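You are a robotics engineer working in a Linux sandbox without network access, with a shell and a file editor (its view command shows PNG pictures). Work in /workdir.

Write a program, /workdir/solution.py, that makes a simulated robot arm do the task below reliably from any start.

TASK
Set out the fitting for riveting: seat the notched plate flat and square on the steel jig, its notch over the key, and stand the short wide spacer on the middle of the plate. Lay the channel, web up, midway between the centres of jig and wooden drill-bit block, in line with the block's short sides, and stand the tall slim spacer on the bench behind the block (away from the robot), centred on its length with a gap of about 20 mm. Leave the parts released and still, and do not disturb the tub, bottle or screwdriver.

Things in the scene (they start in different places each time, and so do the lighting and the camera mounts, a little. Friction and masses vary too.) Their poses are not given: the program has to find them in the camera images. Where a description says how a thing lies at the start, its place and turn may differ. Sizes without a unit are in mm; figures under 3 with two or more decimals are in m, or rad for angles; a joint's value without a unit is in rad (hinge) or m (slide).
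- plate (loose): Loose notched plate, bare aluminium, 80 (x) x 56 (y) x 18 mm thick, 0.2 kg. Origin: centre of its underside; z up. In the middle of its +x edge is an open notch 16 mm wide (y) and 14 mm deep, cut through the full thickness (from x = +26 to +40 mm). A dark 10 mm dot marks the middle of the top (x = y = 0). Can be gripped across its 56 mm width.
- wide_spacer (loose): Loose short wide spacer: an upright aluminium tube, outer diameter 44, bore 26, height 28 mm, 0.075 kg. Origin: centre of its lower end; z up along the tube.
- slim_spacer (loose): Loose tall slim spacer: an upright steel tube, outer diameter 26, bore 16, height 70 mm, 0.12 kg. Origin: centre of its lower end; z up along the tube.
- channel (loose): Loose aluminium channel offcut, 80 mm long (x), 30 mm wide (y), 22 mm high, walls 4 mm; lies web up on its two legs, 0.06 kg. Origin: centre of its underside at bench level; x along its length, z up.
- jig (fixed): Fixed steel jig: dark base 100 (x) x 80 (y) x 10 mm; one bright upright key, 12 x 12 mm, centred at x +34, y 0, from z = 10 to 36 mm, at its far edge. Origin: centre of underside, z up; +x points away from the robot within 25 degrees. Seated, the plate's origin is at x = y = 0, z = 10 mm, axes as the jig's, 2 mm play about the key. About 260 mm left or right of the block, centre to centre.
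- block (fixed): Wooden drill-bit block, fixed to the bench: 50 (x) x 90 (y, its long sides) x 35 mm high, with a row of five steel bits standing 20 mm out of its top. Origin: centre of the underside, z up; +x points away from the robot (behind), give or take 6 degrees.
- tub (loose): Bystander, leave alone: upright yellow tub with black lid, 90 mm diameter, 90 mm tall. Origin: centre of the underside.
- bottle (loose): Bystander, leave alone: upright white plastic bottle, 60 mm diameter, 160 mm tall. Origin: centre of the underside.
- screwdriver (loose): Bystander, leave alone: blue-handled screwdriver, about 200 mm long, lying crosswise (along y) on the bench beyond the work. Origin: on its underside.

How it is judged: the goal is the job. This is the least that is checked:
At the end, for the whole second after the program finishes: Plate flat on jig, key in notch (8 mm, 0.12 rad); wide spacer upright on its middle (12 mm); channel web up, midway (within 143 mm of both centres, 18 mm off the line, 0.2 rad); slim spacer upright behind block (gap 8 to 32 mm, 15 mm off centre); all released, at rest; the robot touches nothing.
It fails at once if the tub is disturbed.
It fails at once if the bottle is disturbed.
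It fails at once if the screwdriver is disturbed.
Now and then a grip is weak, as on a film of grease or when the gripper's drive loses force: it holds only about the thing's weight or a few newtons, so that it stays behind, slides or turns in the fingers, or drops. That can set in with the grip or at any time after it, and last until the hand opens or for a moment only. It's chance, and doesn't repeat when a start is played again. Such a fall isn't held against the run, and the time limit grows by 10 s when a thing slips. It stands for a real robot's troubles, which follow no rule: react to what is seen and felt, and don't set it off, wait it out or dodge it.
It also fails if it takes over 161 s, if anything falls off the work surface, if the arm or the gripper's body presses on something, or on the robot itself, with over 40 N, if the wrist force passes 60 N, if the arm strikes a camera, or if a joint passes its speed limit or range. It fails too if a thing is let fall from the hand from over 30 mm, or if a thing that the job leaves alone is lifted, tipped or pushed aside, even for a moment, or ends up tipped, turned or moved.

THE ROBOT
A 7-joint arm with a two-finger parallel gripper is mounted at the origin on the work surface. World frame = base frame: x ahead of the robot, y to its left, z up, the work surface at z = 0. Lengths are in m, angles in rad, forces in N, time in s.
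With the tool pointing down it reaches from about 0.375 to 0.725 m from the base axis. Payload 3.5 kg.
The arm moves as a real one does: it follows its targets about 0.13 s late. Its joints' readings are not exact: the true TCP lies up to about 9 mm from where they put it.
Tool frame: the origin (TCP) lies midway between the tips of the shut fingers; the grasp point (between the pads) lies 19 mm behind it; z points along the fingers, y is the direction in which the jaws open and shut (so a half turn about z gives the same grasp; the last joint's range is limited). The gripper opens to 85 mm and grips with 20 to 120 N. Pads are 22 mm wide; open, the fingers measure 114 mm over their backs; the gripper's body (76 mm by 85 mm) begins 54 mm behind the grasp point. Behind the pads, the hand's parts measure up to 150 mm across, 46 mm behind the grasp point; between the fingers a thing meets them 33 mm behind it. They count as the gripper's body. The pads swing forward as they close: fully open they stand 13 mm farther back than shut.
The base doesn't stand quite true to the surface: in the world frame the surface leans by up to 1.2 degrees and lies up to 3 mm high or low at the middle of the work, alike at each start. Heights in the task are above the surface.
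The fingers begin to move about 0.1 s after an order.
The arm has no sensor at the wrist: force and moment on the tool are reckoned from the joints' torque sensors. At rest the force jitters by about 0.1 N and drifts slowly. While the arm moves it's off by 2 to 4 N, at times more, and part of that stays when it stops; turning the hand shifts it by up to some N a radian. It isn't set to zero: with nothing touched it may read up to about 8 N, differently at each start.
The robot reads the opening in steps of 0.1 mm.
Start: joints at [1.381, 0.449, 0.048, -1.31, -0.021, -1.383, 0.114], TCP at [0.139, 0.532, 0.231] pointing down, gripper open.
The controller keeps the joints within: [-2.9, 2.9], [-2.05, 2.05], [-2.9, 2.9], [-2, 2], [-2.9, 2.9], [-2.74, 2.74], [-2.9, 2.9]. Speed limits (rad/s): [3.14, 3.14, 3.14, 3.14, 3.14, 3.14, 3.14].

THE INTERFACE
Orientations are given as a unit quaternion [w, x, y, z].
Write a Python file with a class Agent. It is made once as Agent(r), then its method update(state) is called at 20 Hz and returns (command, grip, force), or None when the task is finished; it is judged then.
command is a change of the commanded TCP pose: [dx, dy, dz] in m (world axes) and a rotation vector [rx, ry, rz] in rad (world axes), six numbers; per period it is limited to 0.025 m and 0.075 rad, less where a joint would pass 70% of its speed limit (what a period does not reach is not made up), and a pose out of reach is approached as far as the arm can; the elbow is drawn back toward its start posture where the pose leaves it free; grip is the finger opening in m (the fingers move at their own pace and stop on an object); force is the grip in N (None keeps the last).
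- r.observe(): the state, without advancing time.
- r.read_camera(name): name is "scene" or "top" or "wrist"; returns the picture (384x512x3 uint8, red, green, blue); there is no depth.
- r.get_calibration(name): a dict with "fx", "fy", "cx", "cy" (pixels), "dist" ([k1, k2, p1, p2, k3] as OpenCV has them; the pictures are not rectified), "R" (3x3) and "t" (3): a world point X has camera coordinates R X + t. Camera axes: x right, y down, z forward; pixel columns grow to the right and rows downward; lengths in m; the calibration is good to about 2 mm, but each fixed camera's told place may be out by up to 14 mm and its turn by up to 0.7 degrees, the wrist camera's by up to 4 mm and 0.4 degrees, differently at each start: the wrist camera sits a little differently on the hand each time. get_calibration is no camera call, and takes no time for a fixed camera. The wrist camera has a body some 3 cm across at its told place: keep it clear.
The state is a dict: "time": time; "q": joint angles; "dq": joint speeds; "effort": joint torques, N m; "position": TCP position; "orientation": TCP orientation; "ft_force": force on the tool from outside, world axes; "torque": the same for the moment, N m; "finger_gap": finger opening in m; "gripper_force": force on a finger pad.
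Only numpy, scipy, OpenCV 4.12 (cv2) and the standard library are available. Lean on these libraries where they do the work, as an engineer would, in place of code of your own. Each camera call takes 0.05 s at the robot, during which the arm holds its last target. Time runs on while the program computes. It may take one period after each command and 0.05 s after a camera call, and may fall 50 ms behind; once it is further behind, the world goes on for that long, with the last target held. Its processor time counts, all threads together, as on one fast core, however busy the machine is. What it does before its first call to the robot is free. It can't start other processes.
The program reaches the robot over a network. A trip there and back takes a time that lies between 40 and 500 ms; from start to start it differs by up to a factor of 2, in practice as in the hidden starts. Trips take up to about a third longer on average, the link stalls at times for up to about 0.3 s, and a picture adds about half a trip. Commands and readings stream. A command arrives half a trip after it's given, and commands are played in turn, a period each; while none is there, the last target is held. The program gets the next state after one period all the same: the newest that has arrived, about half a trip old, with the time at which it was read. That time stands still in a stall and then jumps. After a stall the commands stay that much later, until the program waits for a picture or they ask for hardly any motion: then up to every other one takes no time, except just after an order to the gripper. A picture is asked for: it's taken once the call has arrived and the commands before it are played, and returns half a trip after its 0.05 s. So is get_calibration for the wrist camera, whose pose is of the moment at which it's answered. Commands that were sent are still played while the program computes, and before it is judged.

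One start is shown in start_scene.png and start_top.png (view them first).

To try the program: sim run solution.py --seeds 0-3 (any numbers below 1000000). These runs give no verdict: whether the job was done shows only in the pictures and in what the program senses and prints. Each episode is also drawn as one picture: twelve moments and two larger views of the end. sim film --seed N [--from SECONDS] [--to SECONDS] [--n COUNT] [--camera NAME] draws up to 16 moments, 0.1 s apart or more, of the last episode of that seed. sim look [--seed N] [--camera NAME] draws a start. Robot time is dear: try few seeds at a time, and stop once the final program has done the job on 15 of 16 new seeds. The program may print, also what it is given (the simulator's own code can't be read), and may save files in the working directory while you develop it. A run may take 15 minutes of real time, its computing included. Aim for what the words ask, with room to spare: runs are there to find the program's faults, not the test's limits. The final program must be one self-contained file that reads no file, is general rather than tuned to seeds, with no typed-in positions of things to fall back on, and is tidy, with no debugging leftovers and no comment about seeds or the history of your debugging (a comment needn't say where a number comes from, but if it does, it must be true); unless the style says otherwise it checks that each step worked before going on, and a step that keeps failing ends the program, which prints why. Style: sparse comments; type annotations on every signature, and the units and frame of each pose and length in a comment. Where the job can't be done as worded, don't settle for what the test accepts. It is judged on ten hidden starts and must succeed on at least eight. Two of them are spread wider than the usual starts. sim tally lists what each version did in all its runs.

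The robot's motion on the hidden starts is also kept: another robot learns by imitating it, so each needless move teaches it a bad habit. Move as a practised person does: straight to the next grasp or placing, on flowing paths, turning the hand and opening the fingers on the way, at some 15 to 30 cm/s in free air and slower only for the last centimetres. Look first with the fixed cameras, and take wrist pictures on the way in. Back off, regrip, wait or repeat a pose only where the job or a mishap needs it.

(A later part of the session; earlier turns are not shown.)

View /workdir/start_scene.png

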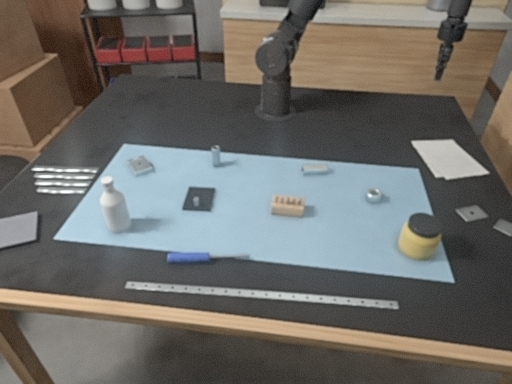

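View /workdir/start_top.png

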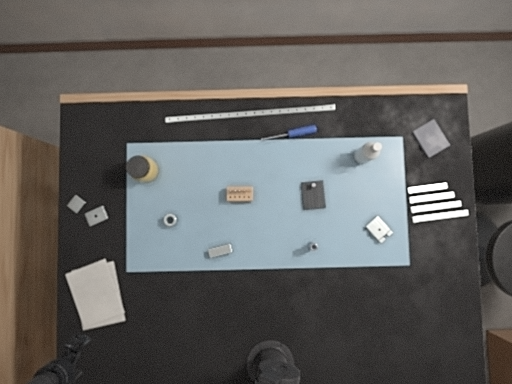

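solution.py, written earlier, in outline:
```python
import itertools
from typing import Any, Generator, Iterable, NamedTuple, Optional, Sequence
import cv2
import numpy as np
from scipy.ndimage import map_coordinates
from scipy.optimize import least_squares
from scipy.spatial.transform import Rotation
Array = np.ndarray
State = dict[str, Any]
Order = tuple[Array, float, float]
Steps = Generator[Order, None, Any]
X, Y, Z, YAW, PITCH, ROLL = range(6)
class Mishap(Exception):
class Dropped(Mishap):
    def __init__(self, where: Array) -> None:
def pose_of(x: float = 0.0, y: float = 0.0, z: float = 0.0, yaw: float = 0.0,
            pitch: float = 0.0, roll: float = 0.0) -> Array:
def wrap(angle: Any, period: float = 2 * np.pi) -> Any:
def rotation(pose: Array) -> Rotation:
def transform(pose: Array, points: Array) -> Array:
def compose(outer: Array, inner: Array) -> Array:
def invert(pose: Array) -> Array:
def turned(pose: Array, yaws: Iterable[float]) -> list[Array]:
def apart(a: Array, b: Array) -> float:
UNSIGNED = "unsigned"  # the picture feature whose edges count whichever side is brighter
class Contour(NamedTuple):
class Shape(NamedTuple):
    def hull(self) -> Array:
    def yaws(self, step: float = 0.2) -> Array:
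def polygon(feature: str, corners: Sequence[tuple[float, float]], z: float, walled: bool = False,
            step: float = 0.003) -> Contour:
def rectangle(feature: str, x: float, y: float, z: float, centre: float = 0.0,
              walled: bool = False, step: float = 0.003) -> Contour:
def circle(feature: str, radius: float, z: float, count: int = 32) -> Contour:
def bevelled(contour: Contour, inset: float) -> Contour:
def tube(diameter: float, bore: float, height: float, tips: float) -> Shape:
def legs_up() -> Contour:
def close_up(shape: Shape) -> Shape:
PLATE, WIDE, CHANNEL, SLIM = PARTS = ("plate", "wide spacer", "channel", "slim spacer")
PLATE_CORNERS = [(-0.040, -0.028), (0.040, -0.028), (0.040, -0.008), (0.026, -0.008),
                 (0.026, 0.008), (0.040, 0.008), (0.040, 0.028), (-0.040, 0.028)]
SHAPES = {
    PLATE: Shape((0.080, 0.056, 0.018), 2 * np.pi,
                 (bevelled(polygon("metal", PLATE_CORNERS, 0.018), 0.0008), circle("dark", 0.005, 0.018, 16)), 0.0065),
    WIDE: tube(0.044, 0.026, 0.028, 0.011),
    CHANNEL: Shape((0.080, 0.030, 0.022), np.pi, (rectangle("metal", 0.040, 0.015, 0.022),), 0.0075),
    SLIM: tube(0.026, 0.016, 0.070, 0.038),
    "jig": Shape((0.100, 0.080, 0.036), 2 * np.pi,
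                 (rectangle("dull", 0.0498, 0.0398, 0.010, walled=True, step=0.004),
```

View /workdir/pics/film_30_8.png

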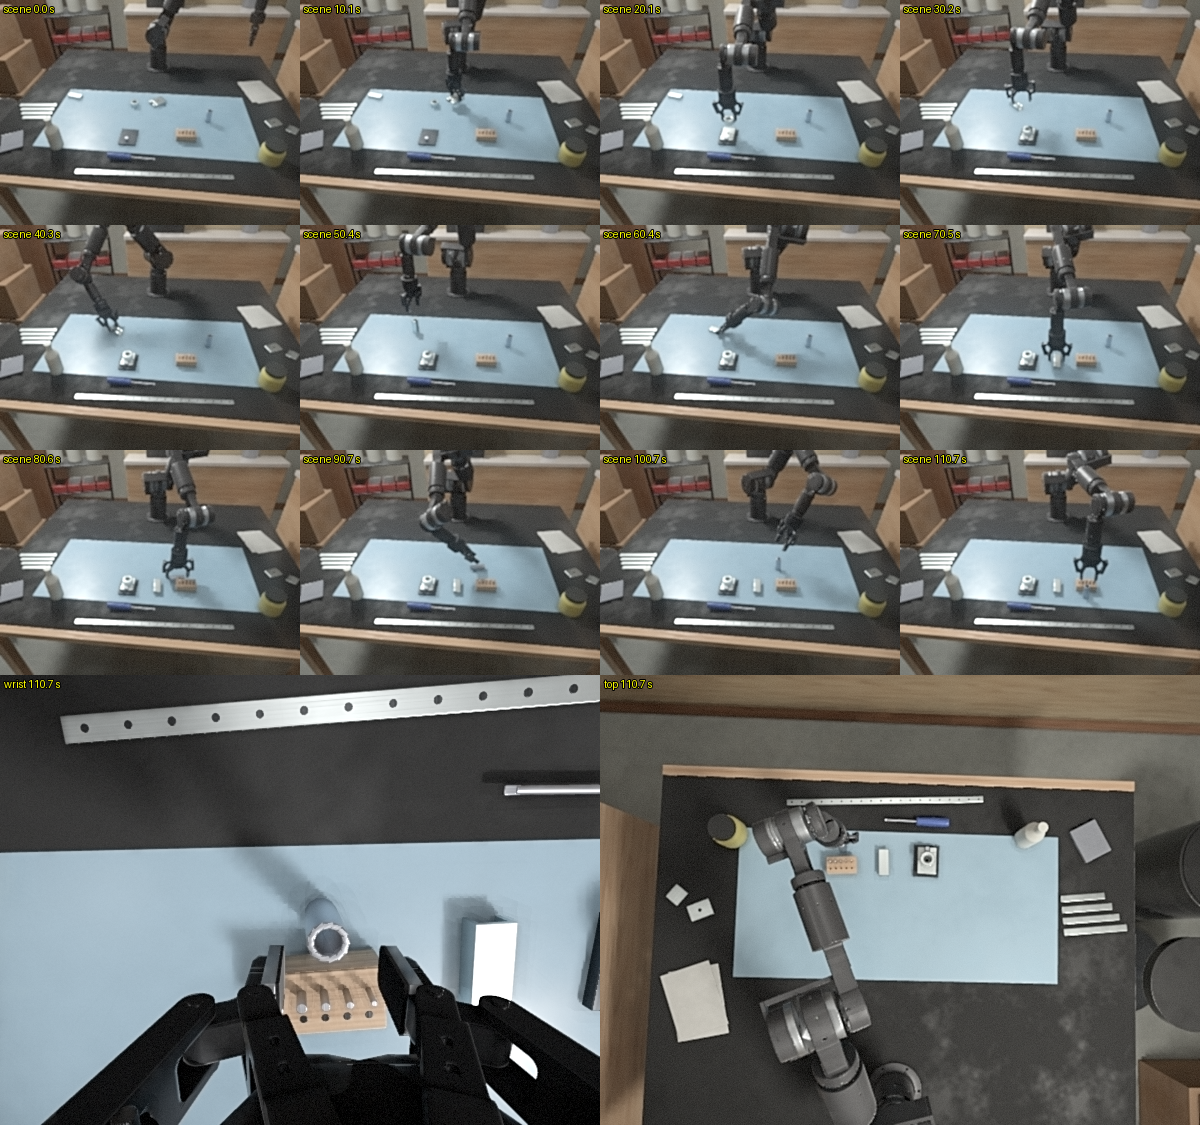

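```bash
cd /workdir && sim run solution.py --seeds 100-103
```

```text
seed 100: ran (42.36 s, 0.44 s of it while the program computed)
  peaks (forces smoothed over 0.04 s; joint_speed as a share of its limit): {'wrist_N': 21.57, 'joint_speed': 0.3}
  printed:
      11.8 s  plate: placed, 0.5 mm from its target
      21.2 s  channel: placed, 2.5 mm from its target
      30.5 s  slim spacer: placed, 1.7 mm from its target
      30.5 s  slim spacer: gap to the block 20 mm, 2 mm off its centre
      40.3 s  wide spacer: placed, 0.7 mm from its target
      40.3 s  all four parts are in place
seed 101: ran (41.28 s, 1.68 s of it while the program computed)
  peaks (forces smoothed over 0.04 s; joint_speed as a share of its limit): {'wrist_N': 16.42, 'joint_speed': 0.31}
  printed:
       9.4 s  channel: placed, 0.4 mm from its target
      18.9 s  plate: placed, 2.3 mm from its target
      26.8 s  wide spacer: placed, 2.1 mm from its target
      34.9 s  slim spacer: it has moved in the fingers
      39.3 s  slim spacer: placed, 1.3 mm from its target
      39.3 s  slim spacer: gap to the block 21 mm, 0 mm off its centre
      39.3 s  all four parts are in place
seed 102: ran (43.15 s, 0.48 s of it while the program computed)
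  peaks (forces smoothed over 0.04 s; joint_speed as a share of its limit): {'wrist_N': 26.61, 'joint_speed': 0.49}
  printed:
      11.6 s  channel: placed, 0.5 mm from its target
      21.8 s  plate: placed, 1.1 mm from its target
      32.5 s  slim spacer: placed, 2.5 mm from its target
      32.5 s  slim spacer: gap to the block 22 mm, 0 mm off its centre
      41.1 s  wide spacer: placed, 0.5 mm from its target
      41.1 s  all four parts are in place
seed 103: ran (38.46 s, 0.52 s of it while the program computed)
  peaks (forces smoothed over 0.04 s; joint_speed as a share of its limit): {'wrist_N': 15.33, 'joint_speed': 0.61}
  printed:
      10.9 s  plate: placed, 0.7 mm from its target
      17.8 s  wide spacer: placed, 0.3 mm from its target
      28.8 s  slim spacer: placed, 0.4 mm from its target
      28.8 s  slim spacer: gap to the block 11 mm, 3 mm off its centre
      36.5 s  channel: placed, 0.2 mm from its target
      36.5 s  all four parts are in place
seed 100 drawn, picture: /workdir/pics/film_34_100.png
seed 101 drawn, picture: /workdir/pics/film_34_101.png
seed 102 drawn, picture: /workdir/pics/film_34_102.png
seed 103 drawn, picture: /workdir/pics/film_34_103.png
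4 run
```

```bash
cd /workdir && cat > ends.py <<'E'
import sys,glob,cv2,numpy as np,os
ims=[]
for sd in sys.argv[1:]:
    f=max(glob.glob(f'pics/film_*_{sd}.png'),key=os.path.getmtime)
    im=cv2.imread(f)[675:].copy();cv2.putText(im,sd,(10,60),0,1.2,(0,0,255),3);ims.append(im)
cv2.imwrite('m.png',np.vstack(ims))
E
python3 ends.py 100 101 102 103
```

View /workdir/m.png

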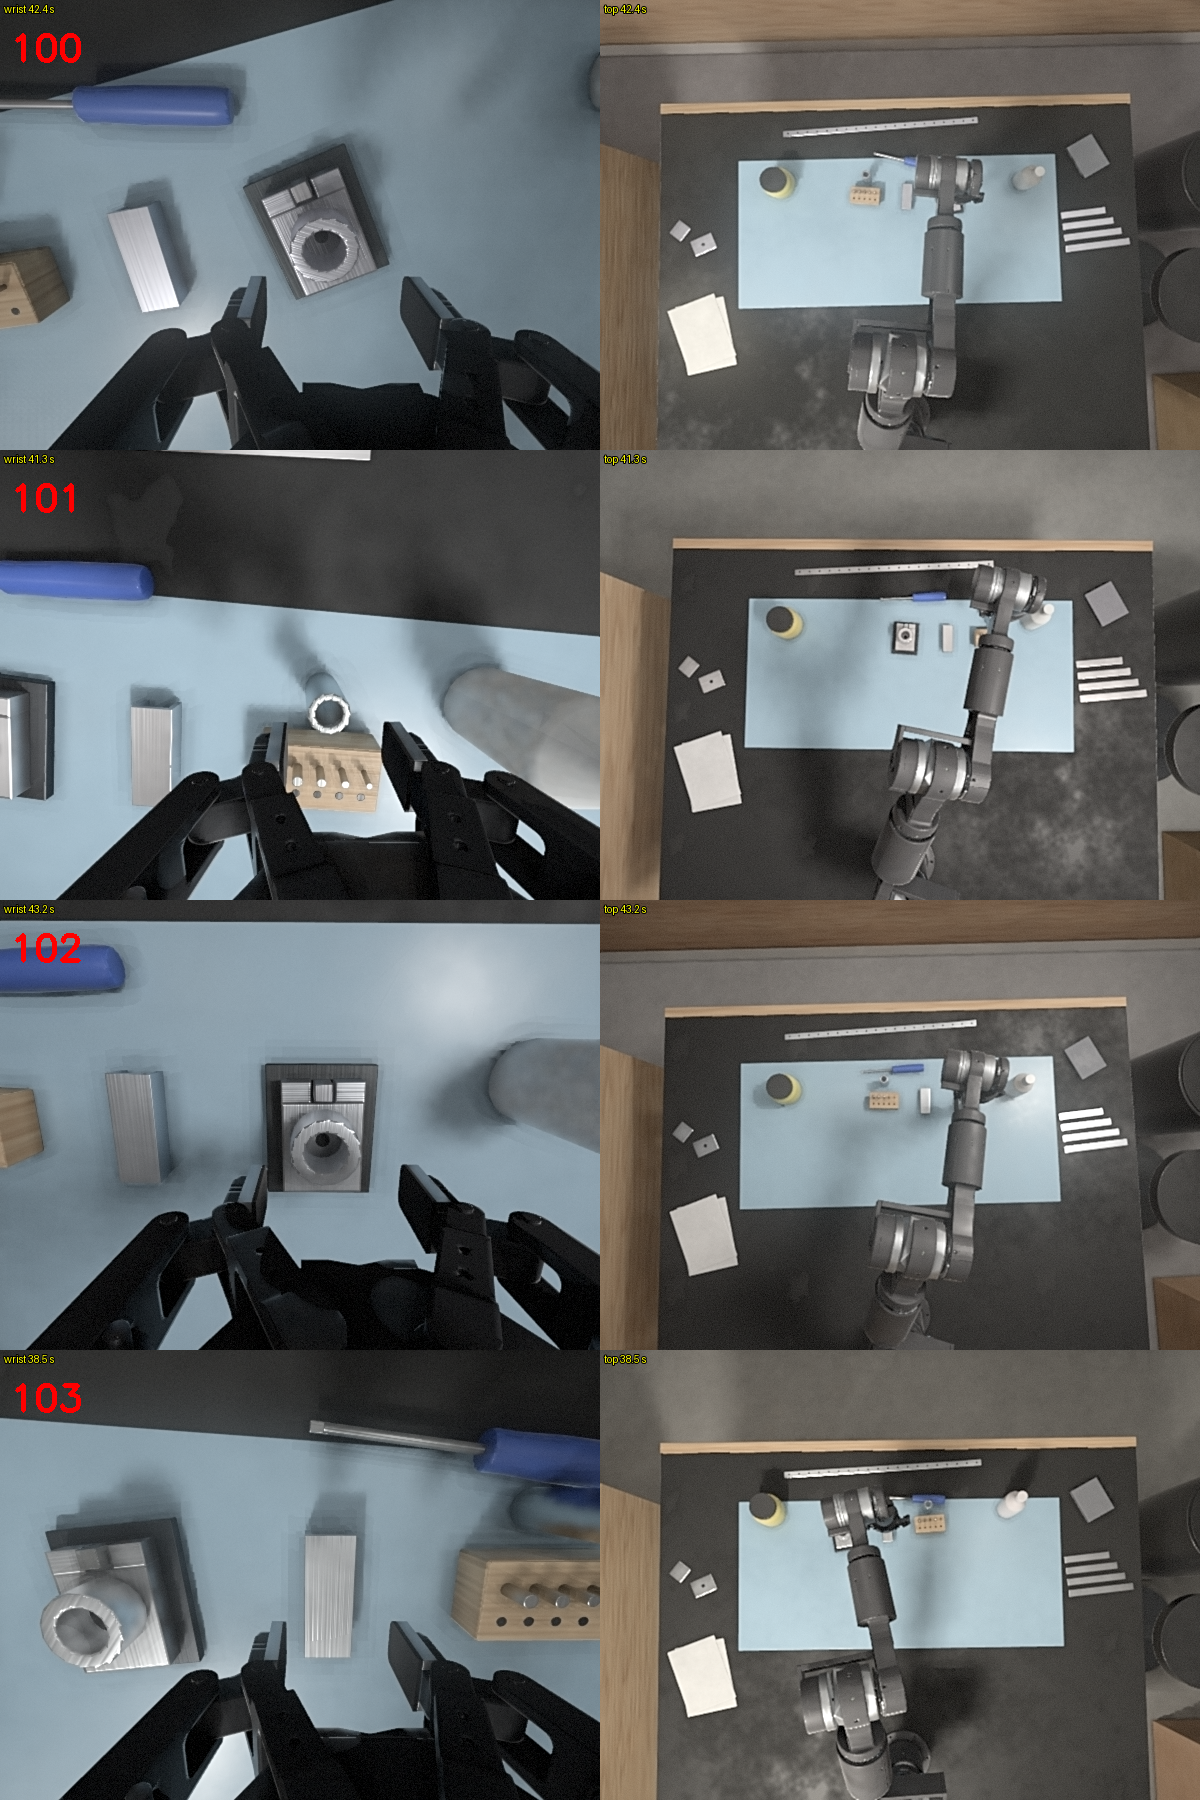

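```bash
cd /workdir && cat t1.py; cat > t8.py <<'E'
import pickle,glob,numpy as np,solution as S
np.set_printoptions(precision=3,suppress=True,linewidth=200)
items=[]
for f in sorted(glob.glob('data/p0_*.pkl')):
    d=pickle.load(open(f,'rb'));items.append((f,d))
print(type(items[0][1]), items[0][1].keys() if hasattr(items[0][1],'keys') else '')
E
python3 t8.py
```

```text
import pickle,time,glob,sys
from solution import *
cv2.setNumThreads(1)
np.set_printoptions(precision=4,suppress=True,linewidth=170)
def draw(v,name,pose,im,S=1):
    sh=SHAPES[name]
    if sh.contours:
        for c in sh.contours:
            for p in v.outline(c,pose)[1]: cv2.circle(im,tuple(((p+.5)*S).astype(int)),0 if S<3 else 1,(0,0,255),-1)
    else:
        for h in np.split(sh.hull(),2): cv2.polylines(im,[((v.project(transform(pose,h))+.5)*S).astype(np.int32)],True,(0,255,0))
if __name__=='__main__':
  o=[]
  for i in range(12):
    d=pickle.load(open(f'data/p0_{i}.pkl','rb'));c=d['top_cal'];t=time.time()
    v=View(d['top'],c,c['R'].T,-c['R'].T@c['t']);P,M=survey(v);B=Bench(P,M);print(round(time.time()-t,2),compose(invert(P['block']),B.target(SLIM))[:2],compose(invert(P['screwdriver']),compose(P['block'],pose_of(.058)))[:2])
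    im=cv2.resize(v.rgb[...,::-1],None,fx=2,fy=2,interpolation=cv2.INTER_CUBIC)
    for n,p in P.items(): draw(v,n,p,im,2)
    o.append(im[210:570,190:850])
  cv2.imwrite('m.png',np.vstack([np.hstack(o[i:i+3]) for i in range(0,12,3)]))
<class 'dict'> dict_keys(['state', 'top', 'top_cal', 'scene', 'scene_cal', 'wrist', 'wrist_cal'])
```

```bash
cd /workdir && cat > t8.py <<'E'
import pickle,glob
from solution import *
import solution as S
np.set_printoptions(precision=3,suppress=True,linewidth=200)
os=View.search;log=[]
def se(self,shape,g,r):
    p,s=os(self,shape,g,r)
    if r==0.008: log.append(round(s,2))
    return p,s
View.search=se
for i in range(12):
    d=pickle.load(open(f'data/p0_{i}.pkl','rb'));c=d['top_cal'];log.clear()
    v=View(d['top'],c,c['R'].T,-c['R'].T@c['t']);P,M=survey(v)
    print(i,'mat',M[0,:5],log)
    print('    ',*[f"{n[:4]} ({P[n][0]:.2f},{P[n][1]:.2f}) e{-distances(P[n][None,:3]-[0,0,1],M)[0,0]*1000:.0f}" for n in P])
E
python3 t8.py
```

```text
0 mat [0.568 0.003 1.565 0.507 0.235] [0.63, 0.65, 0.74, 0.81, 0.83, 0.84, 0.52]
     scre (0.83,0.02) e-24 tub (0.75,0.44) e53 bloc (0.71,0.11) e91 jig (0.69,-0.15) e112 plat (0.52,0.06) e190 chan (0.47,-0.31) e142 wide (0.61,0.23) e193 bott (0.74,-0.42) e62 slim (0.41,-0.16) e77
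1 mat [0.57  0.02  0.002 0.253 0.502] [0.72, 0.65, 0.73, 0.81, 0.8, 0.82, 0.56]
     scre (0.81,0.02) e13 tub (0.69,0.40) e121 bloc (0.57,-0.06) e250 jig (0.55,0.20) e230 plat (0.50,-0.17) e184 chan (0.45,0.33) e134 wide (0.34,0.25) e27 bott (0.67,-0.34) e145 slim (0.40,-0.41) e75
2 mat [0.573 0.003 1.569 0.507 0.236] [0.45, 0.64, 0.73, 0.77, 0.84, 0.77, 0.51]
     scre (0.76,0.02) e48 tub (0.72,0.36) e89 bloc (0.68,0.02) e133 jig (0.66,-0.23) e153 plat (0.50,-0.11) e161 chan (0.60,0.30) e208 wide (0.53,-0.24) e192 bott (0.72,-0.35) e91 slim (0.47,0.01) e137
3 mat [ 0.579 -0.01   1.57   0.507  0.252] [0.59, 0.65, 0.75, 0.78, 0.79, 0.82, 0.52]
     scre (0.80,-0.03) e31 tub (0.68,0.40) e101 bloc (0.63,-0.09) e197 jig (0.64,0.17) e193 plat (0.48,0.04) e150 chan (0.49,-0.16) e162 wide (0.53,0.44) e55 bott (0.69,-0.40) e112 slim (0.56,-0.42) e93
4 mat [0.55  0.002 1.56  0.5   0.232] [0.55, 0.64, 0.73, 0.8, 0.82, 0.81, 0.59]
     scre (0.75,0.02) e32 tub (0.72,0.35) e64 bloc (0.68,0.10) e103 jig (0.66,-0.16) e123 plat (0.61,-0.26) e166 chan (0.54,0.03) e217 wide (0.62,0.23) e167 bott (0.71,-0.41) e66 slim (0.44,-0.11) e124
5 mat [0.568 0.002 1.562 0.502 0.242] [0.7, 0.6, 0.75, 0.77, 0.8, 0.85, 0.45]
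     scre (0.80,0.01) e14 tub (0.70,0.37) e109 bloc (0.63,-0.04) e182 jig (0.65,0.22) e163 plat (0.59,-0.28) e215 chan (0.52,-0.03) e191 wide (0.59,0.33) e176 bott (0.68,-0.40) e100 slim (0.48,0.06) e156
6 mat [ 0.549 -0.011  0.009  0.242  0.509] [0.68, 0.6, 0.72, 0.79, 0.77, 0.82, 0.54]
     scre (0.82,0.03) e-30 tub (0.71,0.35) e77 bloc (0.68,0.15) e114 jig (0.68,-0.11) e111 plat (0.54,-0.02) e231 chan (0.49,0.27) e186 wide (0.52,-0.18) e216 bott (0.72,-0.40) e71 slim (0.46,-0.37) e145
7 mat [ 0.562 -0.003  0.006  0.235  0.503] [0.72, 0.65, 0.74, 0.77, 0.81, 0.82, 0.51]
     scre (0.83,0.00) e-30 tub (0.64,0.42) e84 bloc (0.55,-0.03) e227 jig (0.57,0.22) e224 plat (0.46,0.42) e80 chan (0.43,-0.04) e101 wide (0.41,0.16) e88 bott (0.71,-0.42) e88 slim (0.52,-0.43) e80
8 mat [ 0.561 -0.01   1.563  0.507  0.235] [0.71, 0.64, 0.73, 0.8, 0.85, 0.83, 0.59]
     scre (0.83,-0.06) e-30 tub (0.77,0.52) e-20 bloc (0.68,0.17) e116 jig (0.70,-0.09) e93 plat (0.42,0.02) e97 chan (0.41,-0.45) e70 wide (0.46,-0.10) e130 bott (0.78,-0.40) e15 slim (0.56,0.28) e214
9 mat [0.586 0.006 1.565 0.505 0.246] [0.66, 0.67, 0.74, 0.79, 0.82, 0.81, 0.58]
     scre (0.82,-0.04) e14 tub (0.75,0.39) e89 bloc (0.70,-0.10) e128 jig (0.69,0.15) e147 plat (0.47,0.05) e130 chan (0.56,0.28) e215 wide (0.60,-0.27) e230 bott (0.78,-0.41) e48 slim (0.52,-0.02) e179
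10 mat [0.561 0.006 1.568 0.506 0.236] [0.58, 0.62, 0.74, 0.78, 0.82, 0.78, 0.6]
     scre (0.78,-0.02) e17 tub (0.73,0.43) e66 bloc (0.69,0.13) e109 jig (0.67,-0.13) e128 plat (0.48,0.34) e157 chan (0.37,0.22) e48 wide (0.41,-0.17) e84 bott (0.72,-0.34) e76 slim (0.45,-0.27) e130
11 mat [ 0.562 -0.003  0.004  0.252  0.506] [0.74, 0.68, 0.75, 0.8, 0.81, 0.77, 0.52]
     scre (0.79,-0.01) e26 tub (0.75,0.39) e66 bloc (0.66,0.18) e151 jig (0.63,-0.08) e183 plat (0.45,-0.20) e138 chan (0.45,0.05) e145 wide (0.45,-0.43) e76 bott (0.71,-0.43) e75 slim (0.55,0.39) e116
```

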